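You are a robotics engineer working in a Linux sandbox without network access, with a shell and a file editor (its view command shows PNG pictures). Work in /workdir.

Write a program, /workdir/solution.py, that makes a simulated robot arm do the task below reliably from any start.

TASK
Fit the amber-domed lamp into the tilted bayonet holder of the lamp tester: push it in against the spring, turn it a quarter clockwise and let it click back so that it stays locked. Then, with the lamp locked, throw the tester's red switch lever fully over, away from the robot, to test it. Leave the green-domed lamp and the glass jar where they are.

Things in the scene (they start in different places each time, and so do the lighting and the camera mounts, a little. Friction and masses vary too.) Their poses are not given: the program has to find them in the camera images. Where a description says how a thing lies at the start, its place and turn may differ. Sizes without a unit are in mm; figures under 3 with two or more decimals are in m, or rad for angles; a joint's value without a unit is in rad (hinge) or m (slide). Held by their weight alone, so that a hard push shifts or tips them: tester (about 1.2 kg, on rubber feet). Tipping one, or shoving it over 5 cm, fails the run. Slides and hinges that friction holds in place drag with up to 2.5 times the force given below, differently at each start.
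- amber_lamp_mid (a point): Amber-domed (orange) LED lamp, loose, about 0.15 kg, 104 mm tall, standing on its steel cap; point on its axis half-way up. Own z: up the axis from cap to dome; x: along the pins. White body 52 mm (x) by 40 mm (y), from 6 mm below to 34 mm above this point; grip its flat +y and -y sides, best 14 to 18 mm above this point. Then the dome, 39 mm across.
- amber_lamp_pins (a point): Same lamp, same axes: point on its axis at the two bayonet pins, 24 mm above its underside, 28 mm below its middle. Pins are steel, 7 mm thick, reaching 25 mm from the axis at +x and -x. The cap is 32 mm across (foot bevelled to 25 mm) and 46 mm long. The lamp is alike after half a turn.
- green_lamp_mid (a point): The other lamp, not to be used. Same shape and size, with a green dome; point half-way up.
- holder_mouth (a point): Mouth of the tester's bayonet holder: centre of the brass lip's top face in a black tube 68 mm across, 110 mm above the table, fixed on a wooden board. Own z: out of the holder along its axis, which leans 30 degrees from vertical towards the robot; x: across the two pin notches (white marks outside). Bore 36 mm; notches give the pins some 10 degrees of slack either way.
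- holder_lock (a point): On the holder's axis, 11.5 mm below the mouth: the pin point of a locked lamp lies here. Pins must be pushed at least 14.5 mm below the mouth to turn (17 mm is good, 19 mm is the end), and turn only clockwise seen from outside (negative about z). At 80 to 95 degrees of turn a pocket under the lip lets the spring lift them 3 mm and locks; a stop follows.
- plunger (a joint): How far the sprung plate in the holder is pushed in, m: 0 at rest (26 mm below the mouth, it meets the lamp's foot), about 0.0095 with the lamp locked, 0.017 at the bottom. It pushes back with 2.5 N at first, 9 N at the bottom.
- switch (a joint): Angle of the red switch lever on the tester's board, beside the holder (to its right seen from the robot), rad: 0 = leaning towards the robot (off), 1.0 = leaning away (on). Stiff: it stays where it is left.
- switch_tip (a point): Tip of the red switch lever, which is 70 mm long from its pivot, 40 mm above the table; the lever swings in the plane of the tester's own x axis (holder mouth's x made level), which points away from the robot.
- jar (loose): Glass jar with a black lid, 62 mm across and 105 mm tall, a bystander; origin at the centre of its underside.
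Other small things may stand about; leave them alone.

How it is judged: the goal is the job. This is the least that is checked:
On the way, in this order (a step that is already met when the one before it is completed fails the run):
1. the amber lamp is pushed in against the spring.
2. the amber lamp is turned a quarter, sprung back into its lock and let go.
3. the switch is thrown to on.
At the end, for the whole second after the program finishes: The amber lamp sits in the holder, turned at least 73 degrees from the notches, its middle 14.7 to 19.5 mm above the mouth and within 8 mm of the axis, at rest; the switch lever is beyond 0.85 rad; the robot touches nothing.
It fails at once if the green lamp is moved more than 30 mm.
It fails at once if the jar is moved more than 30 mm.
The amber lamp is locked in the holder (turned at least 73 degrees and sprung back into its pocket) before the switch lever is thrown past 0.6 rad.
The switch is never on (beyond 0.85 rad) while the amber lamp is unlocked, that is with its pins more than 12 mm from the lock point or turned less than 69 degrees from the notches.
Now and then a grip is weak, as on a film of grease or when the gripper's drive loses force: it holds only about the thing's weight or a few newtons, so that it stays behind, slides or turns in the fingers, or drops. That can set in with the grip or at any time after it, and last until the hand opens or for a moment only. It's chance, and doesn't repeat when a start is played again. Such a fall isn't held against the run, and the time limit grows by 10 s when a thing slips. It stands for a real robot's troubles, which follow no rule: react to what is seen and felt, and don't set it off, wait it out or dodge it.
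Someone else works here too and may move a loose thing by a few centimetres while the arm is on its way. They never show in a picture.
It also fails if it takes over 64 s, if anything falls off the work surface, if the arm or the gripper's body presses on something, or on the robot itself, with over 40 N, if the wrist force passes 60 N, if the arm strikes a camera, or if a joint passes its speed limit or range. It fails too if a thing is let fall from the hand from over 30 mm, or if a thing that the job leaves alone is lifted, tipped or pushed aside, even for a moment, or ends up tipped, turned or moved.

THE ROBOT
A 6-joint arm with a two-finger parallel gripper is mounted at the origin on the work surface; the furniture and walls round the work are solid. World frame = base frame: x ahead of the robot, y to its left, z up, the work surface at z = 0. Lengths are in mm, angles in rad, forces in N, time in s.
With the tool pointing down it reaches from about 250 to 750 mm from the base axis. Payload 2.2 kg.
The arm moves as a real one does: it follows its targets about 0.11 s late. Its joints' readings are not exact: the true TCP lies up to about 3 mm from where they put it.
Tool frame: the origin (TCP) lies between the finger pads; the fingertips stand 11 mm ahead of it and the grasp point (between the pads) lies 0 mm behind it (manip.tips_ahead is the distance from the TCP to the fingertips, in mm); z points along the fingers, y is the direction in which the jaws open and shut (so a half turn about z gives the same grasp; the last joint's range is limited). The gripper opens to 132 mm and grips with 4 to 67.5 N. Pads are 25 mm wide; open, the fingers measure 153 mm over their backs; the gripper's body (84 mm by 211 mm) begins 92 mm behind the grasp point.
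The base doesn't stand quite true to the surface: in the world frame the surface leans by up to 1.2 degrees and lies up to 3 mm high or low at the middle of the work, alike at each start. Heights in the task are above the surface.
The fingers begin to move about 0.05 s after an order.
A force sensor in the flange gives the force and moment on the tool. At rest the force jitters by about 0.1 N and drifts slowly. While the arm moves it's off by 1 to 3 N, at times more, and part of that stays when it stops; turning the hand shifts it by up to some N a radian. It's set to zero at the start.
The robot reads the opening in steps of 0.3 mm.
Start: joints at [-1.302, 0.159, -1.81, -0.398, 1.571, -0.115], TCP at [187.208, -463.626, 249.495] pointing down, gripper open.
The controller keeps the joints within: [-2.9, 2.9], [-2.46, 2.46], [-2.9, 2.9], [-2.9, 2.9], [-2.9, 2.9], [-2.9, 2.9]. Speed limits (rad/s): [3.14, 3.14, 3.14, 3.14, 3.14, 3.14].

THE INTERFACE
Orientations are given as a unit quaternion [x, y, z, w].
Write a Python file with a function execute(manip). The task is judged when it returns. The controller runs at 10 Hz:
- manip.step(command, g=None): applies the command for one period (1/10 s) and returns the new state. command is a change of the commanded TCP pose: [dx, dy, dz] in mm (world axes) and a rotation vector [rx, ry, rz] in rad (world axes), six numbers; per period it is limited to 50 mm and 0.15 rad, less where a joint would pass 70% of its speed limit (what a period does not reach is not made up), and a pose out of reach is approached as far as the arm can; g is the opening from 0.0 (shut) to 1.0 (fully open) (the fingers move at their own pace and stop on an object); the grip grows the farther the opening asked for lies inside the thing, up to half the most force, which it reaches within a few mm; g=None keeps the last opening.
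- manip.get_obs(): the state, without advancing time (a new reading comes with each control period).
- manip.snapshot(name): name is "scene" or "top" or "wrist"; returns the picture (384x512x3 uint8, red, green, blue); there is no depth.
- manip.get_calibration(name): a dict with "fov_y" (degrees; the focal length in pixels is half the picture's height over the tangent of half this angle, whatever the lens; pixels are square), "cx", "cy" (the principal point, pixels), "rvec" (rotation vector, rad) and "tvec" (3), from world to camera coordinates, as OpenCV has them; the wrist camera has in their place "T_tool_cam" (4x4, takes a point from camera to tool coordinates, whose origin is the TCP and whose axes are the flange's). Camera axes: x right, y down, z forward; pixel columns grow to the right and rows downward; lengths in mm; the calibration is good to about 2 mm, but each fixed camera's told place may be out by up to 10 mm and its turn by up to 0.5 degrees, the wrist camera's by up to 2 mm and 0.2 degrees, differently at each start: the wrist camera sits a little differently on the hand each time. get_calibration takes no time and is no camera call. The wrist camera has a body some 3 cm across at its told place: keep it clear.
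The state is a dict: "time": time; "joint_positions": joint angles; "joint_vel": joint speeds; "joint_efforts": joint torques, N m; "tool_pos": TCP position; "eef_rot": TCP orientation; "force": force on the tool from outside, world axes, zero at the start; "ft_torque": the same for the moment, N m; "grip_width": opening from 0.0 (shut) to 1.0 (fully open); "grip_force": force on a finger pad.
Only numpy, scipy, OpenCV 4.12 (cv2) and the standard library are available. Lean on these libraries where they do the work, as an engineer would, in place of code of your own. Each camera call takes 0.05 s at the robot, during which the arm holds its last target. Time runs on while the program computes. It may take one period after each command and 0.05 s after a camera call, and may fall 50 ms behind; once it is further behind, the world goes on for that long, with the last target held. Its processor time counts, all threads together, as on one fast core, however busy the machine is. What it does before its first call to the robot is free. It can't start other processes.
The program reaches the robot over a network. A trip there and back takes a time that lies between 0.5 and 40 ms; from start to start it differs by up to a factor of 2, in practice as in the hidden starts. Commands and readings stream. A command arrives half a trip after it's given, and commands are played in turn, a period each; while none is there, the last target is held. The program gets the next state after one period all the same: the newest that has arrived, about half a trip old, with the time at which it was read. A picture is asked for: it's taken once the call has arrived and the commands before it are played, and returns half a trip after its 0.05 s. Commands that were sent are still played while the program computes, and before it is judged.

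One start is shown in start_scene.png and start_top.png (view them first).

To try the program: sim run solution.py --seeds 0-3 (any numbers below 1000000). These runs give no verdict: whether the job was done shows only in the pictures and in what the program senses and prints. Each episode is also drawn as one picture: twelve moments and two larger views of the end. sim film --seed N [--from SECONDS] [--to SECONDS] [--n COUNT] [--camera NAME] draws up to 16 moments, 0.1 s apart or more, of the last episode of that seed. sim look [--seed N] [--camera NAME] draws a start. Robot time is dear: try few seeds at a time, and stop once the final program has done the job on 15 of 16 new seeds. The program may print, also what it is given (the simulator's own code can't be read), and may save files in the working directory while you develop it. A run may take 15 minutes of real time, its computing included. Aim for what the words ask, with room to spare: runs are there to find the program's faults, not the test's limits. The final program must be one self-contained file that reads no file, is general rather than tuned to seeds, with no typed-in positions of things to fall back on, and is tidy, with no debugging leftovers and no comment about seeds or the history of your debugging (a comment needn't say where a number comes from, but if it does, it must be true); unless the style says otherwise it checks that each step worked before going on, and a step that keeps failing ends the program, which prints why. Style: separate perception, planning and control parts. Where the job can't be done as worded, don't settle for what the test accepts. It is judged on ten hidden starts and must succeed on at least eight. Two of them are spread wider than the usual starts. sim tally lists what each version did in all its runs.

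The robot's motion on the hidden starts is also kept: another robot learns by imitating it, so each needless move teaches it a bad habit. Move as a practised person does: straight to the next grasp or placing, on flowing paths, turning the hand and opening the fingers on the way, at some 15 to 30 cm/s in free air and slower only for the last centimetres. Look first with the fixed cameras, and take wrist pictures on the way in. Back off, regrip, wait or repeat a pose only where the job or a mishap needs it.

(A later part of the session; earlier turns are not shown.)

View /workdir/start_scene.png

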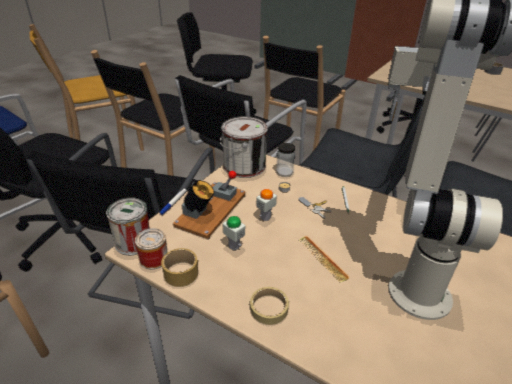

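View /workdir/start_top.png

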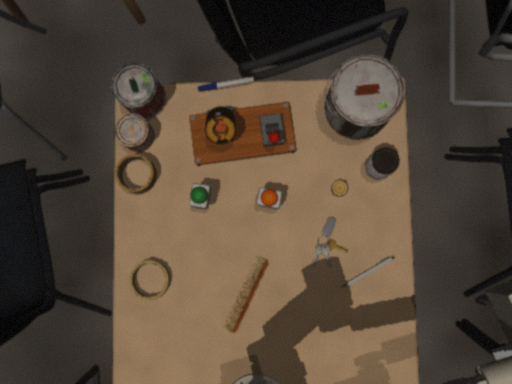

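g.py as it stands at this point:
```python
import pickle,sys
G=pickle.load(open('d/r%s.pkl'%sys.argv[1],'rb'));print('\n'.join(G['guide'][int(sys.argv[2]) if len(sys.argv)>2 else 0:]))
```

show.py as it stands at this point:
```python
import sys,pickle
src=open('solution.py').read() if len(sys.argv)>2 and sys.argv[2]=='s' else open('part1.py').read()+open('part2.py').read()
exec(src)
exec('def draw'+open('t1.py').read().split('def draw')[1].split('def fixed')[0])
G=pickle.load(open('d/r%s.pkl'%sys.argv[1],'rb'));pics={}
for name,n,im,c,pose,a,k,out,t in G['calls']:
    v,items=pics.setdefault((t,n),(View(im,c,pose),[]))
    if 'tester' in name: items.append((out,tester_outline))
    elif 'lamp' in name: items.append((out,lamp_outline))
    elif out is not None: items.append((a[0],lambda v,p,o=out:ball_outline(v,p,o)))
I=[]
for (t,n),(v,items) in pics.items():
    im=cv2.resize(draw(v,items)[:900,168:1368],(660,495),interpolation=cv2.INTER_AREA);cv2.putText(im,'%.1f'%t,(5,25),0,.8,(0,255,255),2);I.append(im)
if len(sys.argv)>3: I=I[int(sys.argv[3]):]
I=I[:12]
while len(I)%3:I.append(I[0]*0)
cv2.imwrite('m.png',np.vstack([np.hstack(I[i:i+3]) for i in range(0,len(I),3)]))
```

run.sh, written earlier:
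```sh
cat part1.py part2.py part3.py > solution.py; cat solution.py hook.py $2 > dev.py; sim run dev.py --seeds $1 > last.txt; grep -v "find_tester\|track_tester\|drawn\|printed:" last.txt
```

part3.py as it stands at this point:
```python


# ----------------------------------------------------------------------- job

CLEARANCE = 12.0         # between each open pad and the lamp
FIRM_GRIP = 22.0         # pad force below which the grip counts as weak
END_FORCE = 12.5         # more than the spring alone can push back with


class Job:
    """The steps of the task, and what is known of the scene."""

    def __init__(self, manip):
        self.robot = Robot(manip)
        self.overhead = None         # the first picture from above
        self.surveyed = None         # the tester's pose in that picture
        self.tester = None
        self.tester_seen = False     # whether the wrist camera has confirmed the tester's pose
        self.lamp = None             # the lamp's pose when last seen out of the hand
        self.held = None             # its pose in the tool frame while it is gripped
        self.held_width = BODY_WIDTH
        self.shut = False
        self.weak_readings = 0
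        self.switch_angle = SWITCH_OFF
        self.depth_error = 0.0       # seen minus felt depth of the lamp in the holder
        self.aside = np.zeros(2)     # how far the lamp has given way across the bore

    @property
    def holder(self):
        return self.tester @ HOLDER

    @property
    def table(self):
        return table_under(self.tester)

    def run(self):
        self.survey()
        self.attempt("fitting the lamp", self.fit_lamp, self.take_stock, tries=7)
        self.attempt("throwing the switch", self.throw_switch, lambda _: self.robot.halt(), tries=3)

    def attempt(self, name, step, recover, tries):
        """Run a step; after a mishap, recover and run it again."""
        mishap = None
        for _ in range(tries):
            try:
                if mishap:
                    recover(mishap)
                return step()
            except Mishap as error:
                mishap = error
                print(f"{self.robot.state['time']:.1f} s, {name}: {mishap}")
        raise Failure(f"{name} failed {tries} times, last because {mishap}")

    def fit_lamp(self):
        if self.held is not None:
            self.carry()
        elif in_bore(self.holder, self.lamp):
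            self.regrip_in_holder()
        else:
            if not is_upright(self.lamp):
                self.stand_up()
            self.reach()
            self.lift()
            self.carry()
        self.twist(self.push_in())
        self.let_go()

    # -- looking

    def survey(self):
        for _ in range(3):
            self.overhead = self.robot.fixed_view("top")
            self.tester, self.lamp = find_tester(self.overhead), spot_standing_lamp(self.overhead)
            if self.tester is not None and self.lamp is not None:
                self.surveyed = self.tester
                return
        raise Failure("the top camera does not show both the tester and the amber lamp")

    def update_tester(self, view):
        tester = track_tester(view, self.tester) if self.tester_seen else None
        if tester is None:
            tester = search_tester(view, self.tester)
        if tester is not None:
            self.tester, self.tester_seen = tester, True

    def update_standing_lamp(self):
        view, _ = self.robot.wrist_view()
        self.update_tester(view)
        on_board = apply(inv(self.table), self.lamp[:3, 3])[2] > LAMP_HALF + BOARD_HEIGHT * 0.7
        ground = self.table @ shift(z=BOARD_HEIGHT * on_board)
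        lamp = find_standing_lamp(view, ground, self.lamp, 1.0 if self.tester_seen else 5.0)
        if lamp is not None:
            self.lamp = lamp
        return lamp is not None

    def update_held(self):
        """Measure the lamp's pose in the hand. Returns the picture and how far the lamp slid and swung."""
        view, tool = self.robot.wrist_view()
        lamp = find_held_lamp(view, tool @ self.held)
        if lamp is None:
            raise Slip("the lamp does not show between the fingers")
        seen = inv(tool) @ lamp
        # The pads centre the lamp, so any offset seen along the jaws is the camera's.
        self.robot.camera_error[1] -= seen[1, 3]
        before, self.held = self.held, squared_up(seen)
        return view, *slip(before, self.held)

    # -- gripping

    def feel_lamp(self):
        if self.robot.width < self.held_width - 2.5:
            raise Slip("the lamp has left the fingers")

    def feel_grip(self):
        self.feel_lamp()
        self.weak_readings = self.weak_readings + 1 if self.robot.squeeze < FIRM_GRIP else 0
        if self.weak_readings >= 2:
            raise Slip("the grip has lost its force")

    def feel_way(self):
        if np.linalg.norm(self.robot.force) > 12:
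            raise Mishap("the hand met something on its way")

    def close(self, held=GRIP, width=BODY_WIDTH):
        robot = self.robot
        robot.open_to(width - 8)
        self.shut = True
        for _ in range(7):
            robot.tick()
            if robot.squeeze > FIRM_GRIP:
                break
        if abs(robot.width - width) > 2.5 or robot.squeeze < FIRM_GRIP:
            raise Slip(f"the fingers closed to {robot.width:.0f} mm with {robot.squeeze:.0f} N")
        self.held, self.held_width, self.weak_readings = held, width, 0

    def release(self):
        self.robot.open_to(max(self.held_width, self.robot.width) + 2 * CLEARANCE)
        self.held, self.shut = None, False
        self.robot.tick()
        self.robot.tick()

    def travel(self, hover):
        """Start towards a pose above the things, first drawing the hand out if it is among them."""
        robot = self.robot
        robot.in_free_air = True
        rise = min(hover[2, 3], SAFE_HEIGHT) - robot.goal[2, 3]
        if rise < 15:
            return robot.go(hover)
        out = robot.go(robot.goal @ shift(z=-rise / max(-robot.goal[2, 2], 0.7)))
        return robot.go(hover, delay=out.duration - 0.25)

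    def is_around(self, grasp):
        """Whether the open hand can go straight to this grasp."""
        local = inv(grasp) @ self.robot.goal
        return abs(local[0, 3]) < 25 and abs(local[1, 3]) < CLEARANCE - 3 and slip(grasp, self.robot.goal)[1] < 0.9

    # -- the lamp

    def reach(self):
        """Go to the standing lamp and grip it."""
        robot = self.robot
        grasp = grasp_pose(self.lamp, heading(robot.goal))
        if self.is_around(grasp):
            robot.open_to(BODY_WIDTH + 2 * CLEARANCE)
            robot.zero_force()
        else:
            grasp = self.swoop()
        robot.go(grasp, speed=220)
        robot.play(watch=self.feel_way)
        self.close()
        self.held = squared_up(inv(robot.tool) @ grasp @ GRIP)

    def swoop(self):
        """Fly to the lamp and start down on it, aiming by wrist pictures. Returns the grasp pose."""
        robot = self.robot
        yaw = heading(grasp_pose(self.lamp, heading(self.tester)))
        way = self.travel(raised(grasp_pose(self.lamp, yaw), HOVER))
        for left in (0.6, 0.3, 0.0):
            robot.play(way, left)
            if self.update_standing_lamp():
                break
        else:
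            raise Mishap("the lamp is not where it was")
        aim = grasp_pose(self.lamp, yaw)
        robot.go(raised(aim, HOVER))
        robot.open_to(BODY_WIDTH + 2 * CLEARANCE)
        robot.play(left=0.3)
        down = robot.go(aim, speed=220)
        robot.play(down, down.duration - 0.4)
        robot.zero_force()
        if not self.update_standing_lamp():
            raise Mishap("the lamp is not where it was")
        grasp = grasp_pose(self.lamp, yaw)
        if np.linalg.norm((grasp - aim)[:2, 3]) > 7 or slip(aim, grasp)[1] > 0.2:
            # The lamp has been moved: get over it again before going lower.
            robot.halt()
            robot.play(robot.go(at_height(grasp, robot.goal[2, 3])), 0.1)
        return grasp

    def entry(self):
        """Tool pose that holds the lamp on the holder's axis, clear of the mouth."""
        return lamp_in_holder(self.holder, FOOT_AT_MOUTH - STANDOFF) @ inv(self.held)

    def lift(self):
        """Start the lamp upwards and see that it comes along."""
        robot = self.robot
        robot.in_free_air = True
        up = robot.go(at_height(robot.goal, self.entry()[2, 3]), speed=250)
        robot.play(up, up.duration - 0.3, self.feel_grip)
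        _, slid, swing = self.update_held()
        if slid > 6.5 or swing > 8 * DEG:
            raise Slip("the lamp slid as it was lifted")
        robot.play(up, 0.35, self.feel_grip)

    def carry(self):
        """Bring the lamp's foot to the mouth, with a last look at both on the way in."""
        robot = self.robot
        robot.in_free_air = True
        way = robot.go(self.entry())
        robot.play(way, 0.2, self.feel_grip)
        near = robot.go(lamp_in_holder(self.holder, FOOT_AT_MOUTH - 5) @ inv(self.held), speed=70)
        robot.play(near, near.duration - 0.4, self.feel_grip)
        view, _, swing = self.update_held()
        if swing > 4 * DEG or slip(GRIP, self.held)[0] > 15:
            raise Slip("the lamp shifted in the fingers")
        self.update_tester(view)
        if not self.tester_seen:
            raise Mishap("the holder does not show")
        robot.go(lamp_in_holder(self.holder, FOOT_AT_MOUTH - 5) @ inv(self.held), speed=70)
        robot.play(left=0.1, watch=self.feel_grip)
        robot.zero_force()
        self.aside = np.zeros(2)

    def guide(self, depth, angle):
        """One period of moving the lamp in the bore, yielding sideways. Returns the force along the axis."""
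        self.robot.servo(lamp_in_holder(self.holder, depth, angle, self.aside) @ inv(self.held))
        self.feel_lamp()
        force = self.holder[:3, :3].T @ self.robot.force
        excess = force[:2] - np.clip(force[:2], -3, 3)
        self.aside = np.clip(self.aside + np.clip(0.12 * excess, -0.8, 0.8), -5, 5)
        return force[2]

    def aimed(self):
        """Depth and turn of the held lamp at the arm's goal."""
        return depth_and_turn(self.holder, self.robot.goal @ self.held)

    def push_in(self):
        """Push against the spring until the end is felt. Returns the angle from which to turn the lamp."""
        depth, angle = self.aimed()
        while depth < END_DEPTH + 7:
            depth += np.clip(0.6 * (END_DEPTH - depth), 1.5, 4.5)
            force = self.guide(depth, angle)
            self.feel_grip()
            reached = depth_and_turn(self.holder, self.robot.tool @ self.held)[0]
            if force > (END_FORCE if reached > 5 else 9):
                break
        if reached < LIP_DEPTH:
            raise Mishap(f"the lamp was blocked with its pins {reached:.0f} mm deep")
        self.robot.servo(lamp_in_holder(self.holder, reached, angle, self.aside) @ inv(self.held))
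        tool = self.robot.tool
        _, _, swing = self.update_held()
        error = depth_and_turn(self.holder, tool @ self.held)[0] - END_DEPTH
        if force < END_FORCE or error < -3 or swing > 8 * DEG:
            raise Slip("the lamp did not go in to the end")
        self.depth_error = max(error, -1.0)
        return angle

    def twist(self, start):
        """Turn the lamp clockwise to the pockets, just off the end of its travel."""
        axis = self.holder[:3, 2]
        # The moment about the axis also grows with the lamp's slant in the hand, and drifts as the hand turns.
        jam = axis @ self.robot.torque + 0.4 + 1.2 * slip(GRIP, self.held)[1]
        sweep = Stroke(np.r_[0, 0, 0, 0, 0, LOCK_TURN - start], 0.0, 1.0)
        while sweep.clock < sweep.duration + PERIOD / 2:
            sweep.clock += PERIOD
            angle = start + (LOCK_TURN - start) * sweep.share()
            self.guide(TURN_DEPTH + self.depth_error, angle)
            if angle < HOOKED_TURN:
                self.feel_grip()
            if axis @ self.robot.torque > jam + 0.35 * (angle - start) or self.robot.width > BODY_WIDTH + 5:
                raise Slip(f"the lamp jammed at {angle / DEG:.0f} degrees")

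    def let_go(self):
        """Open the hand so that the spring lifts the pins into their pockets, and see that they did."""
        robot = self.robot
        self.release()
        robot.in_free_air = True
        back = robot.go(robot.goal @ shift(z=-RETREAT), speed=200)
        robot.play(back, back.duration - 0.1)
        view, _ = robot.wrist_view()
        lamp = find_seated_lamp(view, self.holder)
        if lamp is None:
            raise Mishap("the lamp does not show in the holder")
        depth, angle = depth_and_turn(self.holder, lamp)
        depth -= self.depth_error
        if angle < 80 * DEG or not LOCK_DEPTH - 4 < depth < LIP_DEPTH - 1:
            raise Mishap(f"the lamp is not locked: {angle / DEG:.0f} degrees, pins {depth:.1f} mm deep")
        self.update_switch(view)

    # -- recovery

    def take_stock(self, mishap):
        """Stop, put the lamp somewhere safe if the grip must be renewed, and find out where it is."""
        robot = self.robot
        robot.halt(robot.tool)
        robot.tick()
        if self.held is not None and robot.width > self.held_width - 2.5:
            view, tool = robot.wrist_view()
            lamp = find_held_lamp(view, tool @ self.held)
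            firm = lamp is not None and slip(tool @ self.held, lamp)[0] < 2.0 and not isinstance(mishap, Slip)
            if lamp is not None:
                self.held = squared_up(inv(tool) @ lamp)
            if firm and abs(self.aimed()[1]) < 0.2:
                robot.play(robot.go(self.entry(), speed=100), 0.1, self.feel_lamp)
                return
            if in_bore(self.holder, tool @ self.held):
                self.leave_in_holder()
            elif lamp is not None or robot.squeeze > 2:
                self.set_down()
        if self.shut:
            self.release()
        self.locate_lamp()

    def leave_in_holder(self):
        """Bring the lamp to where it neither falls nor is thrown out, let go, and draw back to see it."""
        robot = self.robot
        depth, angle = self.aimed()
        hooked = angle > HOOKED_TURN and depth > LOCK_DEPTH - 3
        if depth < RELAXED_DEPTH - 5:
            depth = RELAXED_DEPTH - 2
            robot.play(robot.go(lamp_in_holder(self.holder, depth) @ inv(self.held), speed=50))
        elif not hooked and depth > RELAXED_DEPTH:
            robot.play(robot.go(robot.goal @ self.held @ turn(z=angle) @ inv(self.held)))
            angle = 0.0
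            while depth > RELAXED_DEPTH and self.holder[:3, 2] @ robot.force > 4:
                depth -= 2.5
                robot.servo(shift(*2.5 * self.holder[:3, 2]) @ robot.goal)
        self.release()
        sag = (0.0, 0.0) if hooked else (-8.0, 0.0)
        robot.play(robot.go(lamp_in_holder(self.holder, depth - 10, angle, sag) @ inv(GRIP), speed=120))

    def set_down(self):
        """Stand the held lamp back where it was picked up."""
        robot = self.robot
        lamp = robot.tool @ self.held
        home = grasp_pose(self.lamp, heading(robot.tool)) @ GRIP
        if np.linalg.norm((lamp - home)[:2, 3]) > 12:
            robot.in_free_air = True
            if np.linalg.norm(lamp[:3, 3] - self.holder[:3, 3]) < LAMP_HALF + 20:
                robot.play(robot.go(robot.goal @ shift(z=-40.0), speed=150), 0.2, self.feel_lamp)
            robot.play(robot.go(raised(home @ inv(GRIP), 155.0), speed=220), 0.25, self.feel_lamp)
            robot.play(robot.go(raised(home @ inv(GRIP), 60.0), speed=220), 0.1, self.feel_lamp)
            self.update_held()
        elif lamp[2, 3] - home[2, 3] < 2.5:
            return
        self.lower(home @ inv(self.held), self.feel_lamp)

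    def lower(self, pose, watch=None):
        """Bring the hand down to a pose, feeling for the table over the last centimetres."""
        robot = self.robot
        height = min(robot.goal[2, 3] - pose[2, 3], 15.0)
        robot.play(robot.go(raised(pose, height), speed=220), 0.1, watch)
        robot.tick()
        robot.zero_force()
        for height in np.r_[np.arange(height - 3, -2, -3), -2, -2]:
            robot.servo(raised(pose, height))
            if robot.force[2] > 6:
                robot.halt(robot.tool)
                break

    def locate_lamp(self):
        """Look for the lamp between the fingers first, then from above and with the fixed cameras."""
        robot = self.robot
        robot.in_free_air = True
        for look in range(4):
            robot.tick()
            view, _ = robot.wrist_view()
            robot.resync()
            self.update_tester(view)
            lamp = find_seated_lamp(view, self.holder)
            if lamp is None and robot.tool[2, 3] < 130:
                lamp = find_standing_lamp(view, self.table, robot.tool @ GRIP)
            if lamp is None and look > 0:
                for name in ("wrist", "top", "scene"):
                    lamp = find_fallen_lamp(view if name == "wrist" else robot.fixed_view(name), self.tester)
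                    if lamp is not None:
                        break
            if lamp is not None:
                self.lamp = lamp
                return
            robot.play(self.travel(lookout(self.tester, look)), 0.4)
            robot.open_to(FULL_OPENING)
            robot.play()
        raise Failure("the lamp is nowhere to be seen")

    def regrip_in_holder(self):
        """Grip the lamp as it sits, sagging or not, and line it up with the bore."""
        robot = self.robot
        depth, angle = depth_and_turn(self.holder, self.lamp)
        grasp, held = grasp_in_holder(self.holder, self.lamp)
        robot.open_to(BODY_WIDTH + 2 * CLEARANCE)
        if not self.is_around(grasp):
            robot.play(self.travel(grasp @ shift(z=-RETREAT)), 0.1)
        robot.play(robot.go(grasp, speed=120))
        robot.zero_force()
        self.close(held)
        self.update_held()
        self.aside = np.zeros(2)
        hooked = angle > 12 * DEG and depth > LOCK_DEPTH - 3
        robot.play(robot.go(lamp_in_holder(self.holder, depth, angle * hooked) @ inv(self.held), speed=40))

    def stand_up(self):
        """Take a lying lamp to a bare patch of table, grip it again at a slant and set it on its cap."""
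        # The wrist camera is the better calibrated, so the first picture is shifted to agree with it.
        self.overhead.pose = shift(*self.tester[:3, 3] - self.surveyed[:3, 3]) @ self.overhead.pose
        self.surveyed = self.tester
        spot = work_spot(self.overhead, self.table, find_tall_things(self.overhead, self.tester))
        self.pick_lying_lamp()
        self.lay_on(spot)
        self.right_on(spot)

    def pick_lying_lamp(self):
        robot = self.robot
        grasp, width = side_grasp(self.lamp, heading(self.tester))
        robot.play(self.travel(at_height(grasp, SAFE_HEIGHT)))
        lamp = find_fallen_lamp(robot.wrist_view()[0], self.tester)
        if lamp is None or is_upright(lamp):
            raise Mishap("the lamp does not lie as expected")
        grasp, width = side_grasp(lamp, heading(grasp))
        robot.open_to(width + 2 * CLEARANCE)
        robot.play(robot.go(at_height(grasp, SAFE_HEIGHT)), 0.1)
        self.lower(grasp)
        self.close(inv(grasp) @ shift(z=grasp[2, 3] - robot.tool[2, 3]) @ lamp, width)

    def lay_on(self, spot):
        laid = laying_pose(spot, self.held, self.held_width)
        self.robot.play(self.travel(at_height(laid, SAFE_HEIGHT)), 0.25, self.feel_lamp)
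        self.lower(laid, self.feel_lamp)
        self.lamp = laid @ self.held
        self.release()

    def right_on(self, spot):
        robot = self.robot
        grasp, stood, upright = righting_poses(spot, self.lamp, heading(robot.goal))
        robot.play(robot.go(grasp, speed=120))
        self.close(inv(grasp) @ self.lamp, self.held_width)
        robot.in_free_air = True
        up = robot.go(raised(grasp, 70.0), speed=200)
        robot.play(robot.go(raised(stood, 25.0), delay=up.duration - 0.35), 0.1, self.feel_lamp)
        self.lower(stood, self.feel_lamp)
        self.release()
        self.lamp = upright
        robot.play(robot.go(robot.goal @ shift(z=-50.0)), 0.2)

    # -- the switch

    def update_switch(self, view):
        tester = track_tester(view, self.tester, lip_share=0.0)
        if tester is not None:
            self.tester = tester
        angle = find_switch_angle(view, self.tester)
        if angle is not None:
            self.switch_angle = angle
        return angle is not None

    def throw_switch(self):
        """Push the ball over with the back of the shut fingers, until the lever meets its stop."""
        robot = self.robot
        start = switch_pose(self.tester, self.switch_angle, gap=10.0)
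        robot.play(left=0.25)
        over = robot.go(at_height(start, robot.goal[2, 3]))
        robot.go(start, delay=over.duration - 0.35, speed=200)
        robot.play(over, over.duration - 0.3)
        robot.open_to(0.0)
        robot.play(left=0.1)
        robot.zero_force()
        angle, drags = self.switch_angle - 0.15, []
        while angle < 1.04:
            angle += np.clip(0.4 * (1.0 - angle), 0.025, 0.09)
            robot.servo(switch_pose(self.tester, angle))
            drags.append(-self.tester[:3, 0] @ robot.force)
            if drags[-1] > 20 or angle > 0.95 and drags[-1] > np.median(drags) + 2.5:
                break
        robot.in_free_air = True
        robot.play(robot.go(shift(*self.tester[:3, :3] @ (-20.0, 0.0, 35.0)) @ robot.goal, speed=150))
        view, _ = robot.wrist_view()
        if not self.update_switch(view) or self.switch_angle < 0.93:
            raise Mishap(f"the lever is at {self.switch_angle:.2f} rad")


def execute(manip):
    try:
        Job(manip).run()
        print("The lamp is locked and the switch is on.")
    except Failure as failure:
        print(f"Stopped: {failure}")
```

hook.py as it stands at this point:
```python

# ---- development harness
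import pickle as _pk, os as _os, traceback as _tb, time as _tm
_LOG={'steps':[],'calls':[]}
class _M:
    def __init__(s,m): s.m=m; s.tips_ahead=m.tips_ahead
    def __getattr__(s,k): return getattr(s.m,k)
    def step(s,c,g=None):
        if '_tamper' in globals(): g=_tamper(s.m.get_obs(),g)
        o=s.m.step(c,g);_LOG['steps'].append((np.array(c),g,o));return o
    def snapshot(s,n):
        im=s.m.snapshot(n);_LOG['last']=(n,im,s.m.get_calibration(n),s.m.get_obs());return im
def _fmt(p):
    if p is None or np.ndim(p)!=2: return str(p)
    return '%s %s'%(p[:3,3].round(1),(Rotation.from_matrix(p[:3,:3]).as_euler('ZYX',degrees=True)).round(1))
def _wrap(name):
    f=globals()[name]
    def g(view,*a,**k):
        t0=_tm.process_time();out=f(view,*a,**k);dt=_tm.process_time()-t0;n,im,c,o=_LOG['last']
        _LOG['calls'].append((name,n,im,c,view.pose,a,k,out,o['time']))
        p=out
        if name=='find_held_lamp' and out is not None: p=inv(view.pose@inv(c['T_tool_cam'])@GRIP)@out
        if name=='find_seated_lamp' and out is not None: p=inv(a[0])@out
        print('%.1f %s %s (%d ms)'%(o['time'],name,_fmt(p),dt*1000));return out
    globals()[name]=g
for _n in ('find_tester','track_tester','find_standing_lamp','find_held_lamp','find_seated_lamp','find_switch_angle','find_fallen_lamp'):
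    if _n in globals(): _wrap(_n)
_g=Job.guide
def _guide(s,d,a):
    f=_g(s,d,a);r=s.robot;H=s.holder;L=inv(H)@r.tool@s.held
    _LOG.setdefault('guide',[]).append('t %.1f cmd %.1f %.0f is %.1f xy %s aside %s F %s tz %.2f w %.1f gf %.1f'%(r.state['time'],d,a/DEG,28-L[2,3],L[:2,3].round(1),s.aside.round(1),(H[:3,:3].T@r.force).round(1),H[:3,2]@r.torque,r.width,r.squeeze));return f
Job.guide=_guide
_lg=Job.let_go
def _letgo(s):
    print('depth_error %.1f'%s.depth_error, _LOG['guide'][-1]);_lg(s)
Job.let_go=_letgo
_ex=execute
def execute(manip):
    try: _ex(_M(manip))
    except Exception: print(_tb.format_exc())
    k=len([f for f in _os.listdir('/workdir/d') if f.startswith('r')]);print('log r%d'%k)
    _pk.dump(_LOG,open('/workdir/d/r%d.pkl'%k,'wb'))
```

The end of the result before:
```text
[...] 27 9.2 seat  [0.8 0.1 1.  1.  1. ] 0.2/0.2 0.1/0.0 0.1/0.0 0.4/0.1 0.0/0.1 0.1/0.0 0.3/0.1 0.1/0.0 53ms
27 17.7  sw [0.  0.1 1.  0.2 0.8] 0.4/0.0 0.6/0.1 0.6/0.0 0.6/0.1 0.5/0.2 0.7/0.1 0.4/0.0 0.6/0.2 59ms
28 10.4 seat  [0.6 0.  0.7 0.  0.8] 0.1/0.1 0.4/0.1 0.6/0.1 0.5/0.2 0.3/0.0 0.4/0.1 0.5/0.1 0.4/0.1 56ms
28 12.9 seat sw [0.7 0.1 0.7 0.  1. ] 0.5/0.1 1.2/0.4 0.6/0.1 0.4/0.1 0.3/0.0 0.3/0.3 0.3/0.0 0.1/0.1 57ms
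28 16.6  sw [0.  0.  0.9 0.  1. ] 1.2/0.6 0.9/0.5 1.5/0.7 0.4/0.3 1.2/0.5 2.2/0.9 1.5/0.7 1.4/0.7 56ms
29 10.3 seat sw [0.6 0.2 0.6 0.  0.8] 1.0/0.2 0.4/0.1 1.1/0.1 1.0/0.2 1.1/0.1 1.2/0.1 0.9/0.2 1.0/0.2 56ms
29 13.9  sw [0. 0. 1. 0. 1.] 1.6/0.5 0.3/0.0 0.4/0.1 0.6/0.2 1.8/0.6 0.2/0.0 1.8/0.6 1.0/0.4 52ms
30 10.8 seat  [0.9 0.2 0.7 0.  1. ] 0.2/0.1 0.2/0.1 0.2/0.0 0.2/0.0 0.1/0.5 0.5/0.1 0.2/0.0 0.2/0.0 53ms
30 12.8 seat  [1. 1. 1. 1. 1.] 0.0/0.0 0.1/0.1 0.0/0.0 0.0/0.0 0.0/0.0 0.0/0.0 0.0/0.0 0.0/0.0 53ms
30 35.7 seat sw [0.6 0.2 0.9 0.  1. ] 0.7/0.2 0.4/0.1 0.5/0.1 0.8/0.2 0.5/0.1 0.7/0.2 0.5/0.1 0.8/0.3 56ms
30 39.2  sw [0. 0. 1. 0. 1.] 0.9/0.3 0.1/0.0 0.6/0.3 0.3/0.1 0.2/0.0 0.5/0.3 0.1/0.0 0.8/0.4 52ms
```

```bash
cd /workdir && python3 - <<'X'
def sub(f,a,b):
    s=open(f).read(); assert s.count(a)==1,(f,a); open(f,'w').write(s.replace(a,b))
f='part3.py'
sub(f,'''END_FORCE = 12.5 ''','''SPRING_FORCE = 4.5       # less than the spring pushes back with while the pins can turn
END_FORCE = 12.5 ''')
sub(f,'''        self.switch_angle = SWITCH_OFF
''','''        self.switch_angle = None     # known only while the last picture showed the board and the lever
''')
sub(f,'lambda _: self.robot.halt(), tries=3','self.look_at_switch, tries=3')
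sub(f,'''            self.update_tester(view)
            lamp = find_seated_lamp(view, self.holder)
''','''            if not self.recheck_tester(view):
                self.update_tester(view)
            lamp = find_seated_lamp(view, self.holder)
''')
sub(f,'''    def update_standing_lamp(self):''','''    def recheck_tester(self, view):
        """Follow the tester after contact, which may have moved it. Returns whether it showed."""
        tester = retrace_tester(view, self.tester) if self.tester_seen else None
        if tester is not None:
            self.tester = tester
        return tester is not None

    def update_standing_lamp(self):''')
sub(f,'''        tester = track_tester(view, self.tester, lip_share=0.0)
        if tester is not None:
            self.tester = tester
        angle = find_switch_angle(view, self.tester)
        if angle is not None:
            self.switch_angle = angle
        return angle is not None
''','''        self.switch_angle = find_switch_angle(view, self.tester) if self.recheck_tester(view) else None

    def look_at_switch(self, _mishap):
        robot = self.robot
        robot.halt(robot.tool)
        robot.in_free_air = True
        robot.go(at_height(robot.goal, max(robot.goal[2, 3], SAFE_HEIGHT)), speed=200)
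        robot.play(left=0.2)
        robot.go(at_height(switch_pose(self.tester, 0.5), SAFE_HEIGHT))
        robot.play()
        self.update_switch(robot.wrist_view()[0])
''')
sub(f,'''        robot = self.robot
        start = switch_pose(''','''        robot = self.robot
        if self.switch_angle is None:
            raise Mishap("the switch does not show")
        start = switch_pose(''')
sub(f,'''        robot.open_to(0.0)
        robot.play(left=0.1)
        robot.zero_force()
''','''        robot.open_to(0.0)
        robot.play(over, 0.1)
        robot.zero_force()
        robot.in_free_air = True
        robot.play(left=0.1, watch=self.feel_way)
        robot.zero_force()
''')
sub(f,'''        view, _ = robot.wrist_view()
        if not self.update_switch(view) or self.switch_angle < 0.93:
            raise Mishap(f"the lever is at {self.switch_angle:.2f} rad")
''','''        self.update_switch(robot.wrist_view()[0])
        if self.switch_angle is None or self.switch_angle < 0.93:
            raise Mishap("the lever is not seen to be over")
''')
sub(f,'''self.robot.torque + 0.4 + 1.2''','''self.robot.torque + 0.3 + 1.2''')
sub(f,'''            self.guide(TURN_DEPTH + self.depth_error, angle)
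            if angle < HOOKED_TURN:
                self.feel_grip()
''','''            force = self.guide(TURN_DEPTH + self.depth_error, angle)
            if angle < HOOKED_TURN:
                self.feel_grip()
                if force < SPRING_FORCE:
                    raise Slip("the spring has pushed the lamp back")
''')
X
sed -i "s/'find_tester','track_tester'/'find_tester','retrace_tester','track_tester'/" hook.py
cat > jam.py <<'X'
_T={'n':0,'k':0}
_f=Job.twist
def _ph(s,start):
    _T['k']+=1
    if _T['k']>1: return _f(s,start)
    for d in (17,14,12): s.guide(d,0.0)
    for a in (1,4,8,15,22,30): s.guide(12,a*DEG)
    raise Slip('emulated jam')
Job.twist=_ph
_ts=Job.take_stock
def _stock(s,m):
    _T['n']+=1
    if _T['n']>3: raise Failure('dev stop')
    return _ts(s,m)
Job.take_stock=_stock
X
bash run.sh 212 jam.py >/dev/null; cat last.txt; python3 g.py 31 | tail -n +14 | head -14; python3 show.py 31 s 6
```

```text
seed 212: ran (21.29 s, 0.07 s of it while the program computed)
  peaks (forces smoothed over 0.04 s; joint_speed as a share of its limit): {'wrist_N': 25.1, 'joint_speed': 0.52}
  printed:
    0.1 find_tester [556.2  93.  110. ] [6.7 0.  0. ] (19 ms)
    2.0 track_tester [550.6  97.8 111.1] [ 6.9 -0.6 -0.1] (3 ms)
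    2.0 find_standing_lamp None (15 ms)
    2.4 track_tester [551.   97.3 111.5] [ 6.9 -0.7 -0.1] (7 ms)
    2.4 find_standing_lamp [443.5  76.4  52. ] [146.3   0.6  -0.4] (11 ms)
    2.9 track_tester None (6 ms)
    2.9 track_tester [550.4  95.  108.9] [ 6.5  0.1 -1.1] (3 ms)
    2.9 find_standing_lamp [441.1  72.1  50.9] [139.4   0.7   0.9] (15 ms)
    4.2 find_held_lamp [-1.   1.3 -0.8] [-0.  -0.4 -0. ] (19 ms)
    6.1 find_held_lamp [-1.1  1.4 -0.6] [ 0.  -0.2 -0. ] (19 ms)
    6.1 track_tester [549.9  92.5 109.5] [ 6.4  0.2 -1.1] (4 ms)
    8.2 find_held_lamp [-1.2  1.3 -0.5] [ 0.1  0.2 -0. ] (19 ms)
    9.1 s, fitting the lamp: emulated jam
    9.2 find_held_lamp [-1.2  1.3 -0.5] [ 0.   0.2 -0. ] (19 ms)
    11.0 track_tester [552.   91.8 110.7] [ 6.1  0.2 -1.1] (7 ms)
    11.0 retrace_tester [552.   91.8 110.7] [ 6.1  0.2 -1.1] (7 ms)
    11.0 find_seated_lamp [-12.    1.1  26.5] [  1.2 -18.2  -2.4] (23 ms)
    11.7 find_held_lamp [ 4.4  1.2 -0.4] [ -0.1 -18.2   0. ] (19 ms)
    13.6 find_held_lamp [ 4.1  1.2 -1.1] [ -0.1 -17.9   0. ] (19 ms)
    depth_error 2.0 t 15.3 cmd 19.5 88 is 17.8 xy [3.3 3. ] aside [-1.8  0. ] F [0.1 1.1 6.4] tz 0.19 w 39.8 gf 33.7
    15.6 find_seated_lamp [ 1.6  1.6 15.7] [-86.6   0.7   0.2] (15 ms)
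    15.6 track_tester None (7 ms)
    15.6 track_tester None (8 ms)
    15.6 retrace_tester None (55 ms)
    15.6 s, throwing the switch: the switch does not show
    17.2 track_tester [554.4  93.  111.3] [ 6.1  0.2 -1.2] (5 ms)
    17.2 retrace_tester [554.4  93.  111.3] [ 6.1  0.2 -1.2] (5 ms)
    17.2 find_switch_angle 0.12000000000000002 (15 ms)
    20.0 track_tester [554.7  93.2 111.5] [ 6.3  0.2 -1.2] (3 ms)
    20.0 retrace_tester [554.7  93.2 111.5] [ 6.3  0.2 -1.2] (3 ms)
    20.0 find_switch_angle 1.02 (15 ms)
    The lamp is locked and the switch is on.
    log r31
seed 212 drawn, picture: /workdir/pics/film_61_212.png
1 run
t 8.0 cmd 22.3 0 is 19.1 xy [ 1.4 -0.9] aside [-0.1  0. ] F [-3.5  2.4 18.9] tz -0.01 w 39.8 gf 33.5
t 8.2 cmd 17.0 0 is 19.5 xy [ 2. -1.] aside [-0.1  0. ] F [-3.   1.6 18.3] tz -0.00 w 39.8 gf 33.5
t 8.3 cmd 14.0 0 is 19.2 xy [ 2. -1.] aside [-0.1  0. ] F [-1.9  2.5  8.8] tz 0.00 w 39.8 gf 33.5
t 8.4 cmd 12.0 0 is 17.1 xy [ 2.1 -1. ] aside [-0.1  0. ] F [-2.3  2.3  7. ] tz 0.00 w 39.8 gf 33.5
t 8.6 cmd 12.0 1 is 14.6 xy [ 2.5 -0.9] aside [-0.1  0.1] F [-2.7  3.7  5.6] tz 0.02 w 39.8 gf 33.5
t 8.7 cmd 12.0 4 is 13.7 xy [ 2.6 -0.8] aside [-0.1  0.3] F [-2.2  4.4  5.8] tz 0.02 w 39.8 gf 33.5
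t 8.8 cmd 12.0 8 is 13.6 xy [ 2.7 -0.7] aside [-0.1  0.5] F [-1.4  4.8  5.7] tz 0.05 w 39.8 gf 33.5
t 8.8 cmd 12.0 15 is 13.6 xy [ 2.7 -0.6] aside [-0.1  0.7] F [-2.7  5.3  6.6] tz 0.05 w 39.8 gf 33.5
t 8.9 cmd 12.0 22 is 13.5 xy [ 2.8 -0.4] aside [-0.1  1.1] F [-0.5  5.8  6.5] tz 0.04 w 39.8 gf 33.5
t 9.1 cmd 12.0 30 is 13.6 xy [ 2.8 -0.4] aside [-0.1  1.1] F [ 2.5  3.4 -0.4] tz 0.14 w 39.8 gf 33.5
t 12.7 cmd 6.0 0 is 3.8 xy [-2.7 -0.4] aside [0. 0.] F [-0.7  2.3  1.4] tz -0.14 w 39.8 gf 33.6
t 12.8 cmd 10.5 0 is 3.9 xy [-1.6 -0.9] aside [0. 0.] F [-2.9  0.4  3.2] tz 0.00 w 39.8 gf 33.6
t 12.9 cmd 15.0 0 is 7.5 xy [-1.4 -1. ] aside [0. 0.] F [-1.9  0.4  4. ] tz -0.00 w 39.8 gf 33.6
t 13.0 cmd 17.4 0 is 12.2 xy [-0.9 -1. ] aside [-0.1  0. ] F [-4.1  0.6  5.2] tz 0.01 w 39.8 gf 33.6
```

```bash
cd /workdir && cat > t10.py <<'X'
import pickle,time
exec(open('solution.py').read())
exec('def draw'+open('t1.py').read().split('def draw')[1].split('def fixed')[0])
G=pickle.load(open('d/r31.pkl','rb'))
for name,n,im,c,pose,a,kw,out,t in G['calls']:
    if name=='retrace_tester' and out is None:
        v=View(im,c,pose); p,sh=fit(v,a[0],tester_outline,(3, 3, 2, 0.005, 0.005, 0.02));print(sh,p[:3,3],find_switch_angle(v,p))
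        cv2.imwrite('m.png',np.hstack([draw(v,[(p,tester_outline)])[:800,400:1200],cv2.cvtColor(cv2.resize((v.white*255).astype(np.uint8),None,fx=3,fy=3)[:800,400:1200],8)]))
X
python3 t10.py
```

View /workdir/m.png

```text
[np.float64(0.5789473684210527), np.float64(0.4166666666666667), np.float64(0.0), np.float64(0.16666666666666666), np.float64(0.0)] [554.14531203  93.41571114 111.47353627] 0.12000000000000002
```

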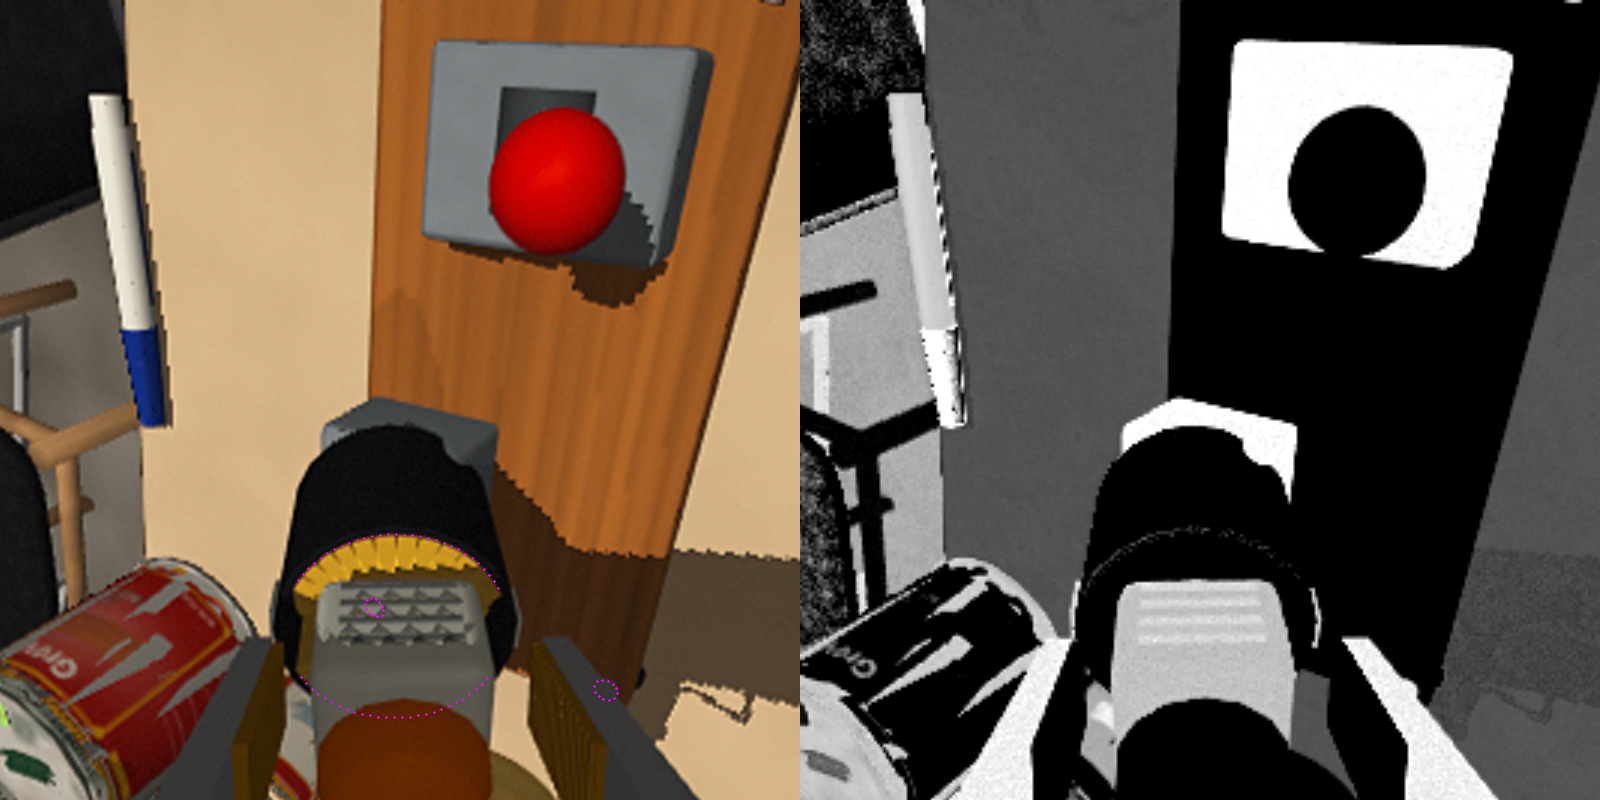

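```bash
cd /workdir && sed -i 's/(17,14,12)/(16,12,9,9)/; s/s.guide(12,/s.guide(9,/' jam.py && bash run.sh 212 jam.py >/dev/null; tail -n +1 last.txt | grep -v "^    [0-6]\.[0-9] "; python3 g.py 32 | tail -n +14 | head -14; python3 show.py 32 s 6
```

View /workdir/m.png

```text
seed 212: ran (21.37 s, 0.16 s of it while the program computed)
  peaks (forces smoothed over 0.04 s; joint_speed as a share of its limit): {'wrist_N': 24.36, 'joint_speed': 0.51}
  printed:
    8.2 find_held_lamp [-1.2  1.3 -0.5] [ 0.1  0.2 -0. ] (18 ms)
    9.2 s, fitting the lamp: emulated jam
    9.3 find_held_lamp [-1.2  1.4 -0.4] [ 0.1  0.3 -0. ] (19 ms)
    11.0 track_tester None (4 ms)
    11.0 track_tester [552.1  91.5 110.3] [-2.3  0.  -1.2] (4 ms)
    11.0 retrace_tester [552.1  91.5 110.3] [-2.3  0.  -1.2] (56 ms)
    11.0 find_seated_lamp [-11.8   0.7  26.4] [ -0.5 -18.3  -1.1] (23 ms)
    11.9 find_held_lamp [ 5.6  0.8 -0.7] [  0.2 -16.9  -0. ] (19 ms)
    13.7 find_held_lamp [ 5.3  0.9 -1.5] [  0.2 -16.8  -0. ] (19 ms)
    depth_error 1.4 t 15.3 cmd 18.9 88 is 16.6 xy [2.3 2.9] aside [-1.9 -1.3] F [0.9 1.  5.9] tz 0.16 w 39.8 gf 33.4
    15.7 find_seated_lamp [ 2.9  1.5 16. ] [-86.9   0.6   0.2] (15 ms)
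    15.7 track_tester None (8 ms)
    15.7 track_tester None (4 ms)
    15.7 retrace_tester None (55 ms)
    15.7 s, throwing the switch: the switch does not show
    17.3 track_tester [554.7  93.  110.9] [-2.3  0.  -1.2] (4 ms)
    17.3 retrace_tester [554.7  93.  110.9] [-2.3  0.  -1.2] (8 ms)
    17.3 find_switch_angle 0.12000000000000002 (15 ms)
    20.1 track_tester [555.4  93.5 111.1] [-2.   0.  -1.2] (3 ms)
    20.1 retrace_tester [555.4  93.5 111.1] [-2.   0.  -1.2] (3 ms)
    20.1 find_switch_angle 1.0000000000000002 (15 ms)
    The lamp is locked and the switch is on.
    log r32
seed 212 drawn, picture: /workdir/pics/film_62_212.png
1 run
t 8.0 cmd 22.3 0 is 19.1 xy [ 1.4 -0.9] aside [-0.1  0. ] F [-3.5  2.4 18.9] tz -0.01 w 39.8 gf 33.5
t 8.2 cmd 16.0 0 is 19.5 xy [ 2. -1.] aside [-0.1  0. ] F [-3.   1.7 17.8] tz 0.00 w 39.8 gf 33.5
t 8.3 cmd 12.0 0 is 18.6 xy [ 2.1 -1. ] aside [-0.1  0. ] F [-1.9  3.1  8.6] tz -0.01 w 39.8 gf 33.5
t 8.4 cmd 9.0 0 is 15.2 xy [ 2.5 -0.9] aside [-0.1  0. ] F [-3.   3.2  6.1] tz 0.00 w 39.8 gf 33.5
t 8.6 cmd 9.0 0 is 12.1 xy [ 2.4 -0.9] aside [-0.1  0.1] F [-2.2  3.3  4.6] tz 0.01 w 39.8 gf 33.5
t 8.7 cmd 9.0 1 is 10.9 xy [ 2.5 -0.9] aside [-0.1  0.2] F [-2.2  3.7  4.9] tz 0.02 w 39.8 gf 33.5
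t 8.8 cmd 9.0 4 is 10.7 xy [ 2.5 -0.8] aside [-0.1  0.3] F [-1.5  4.3  4.7] tz 0.05 w 39.8 gf 33.5
t 8.8 cmd 9.0 8 is 10.7 xy [ 2.6 -0.7] aside [-0.1  0.5] F [-2.3  4.6  5.3] tz 0.04 w 39.8 gf 33.5
t 8.9 cmd 9.0 15 is 10.7 xy [ 2.6 -0.6] aside [-0.1  0.7] F [-0.7  4.9  5.7] tz 0.04 w 39.8 gf 33.5
t 9.1 cmd 9.0 22 is 10.6 xy [2.9 0. ] aside [-0.1  1.3] F [3.1 7.7 4. ] tz 0.22 w 39.8 gf 33.5
t 9.2 cmd 9.0 30 is 10.6 xy [ 2.9 -0.9] aside [0.  1.3] F [ 3.6  1.2 -2.4] tz 0.97 w 39.8 gf 33.7
t 12.8 cmd 6.1 0 is 3.6 xy [-1.2  1.3] aside [ 0.  -0.1] F [-2.9 -4.1  3.8] tz 0.31 w 39.8 gf 33.3
t 12.9 cmd 10.6 0 is 4.2 xy [-0.5  1.5] aside [-0.1 -0.2] F [-3.7 -3.5  5. ] tz 0.27 w 39.8 gf 33.3
t 13.0 cmd 15.1 0 is 7.8 xy [-0.8  1.5] aside [-0.1 -0.4] F [-2.7 -4.5  5.6] tz 0.28 w 39.8 gf 33.3
```

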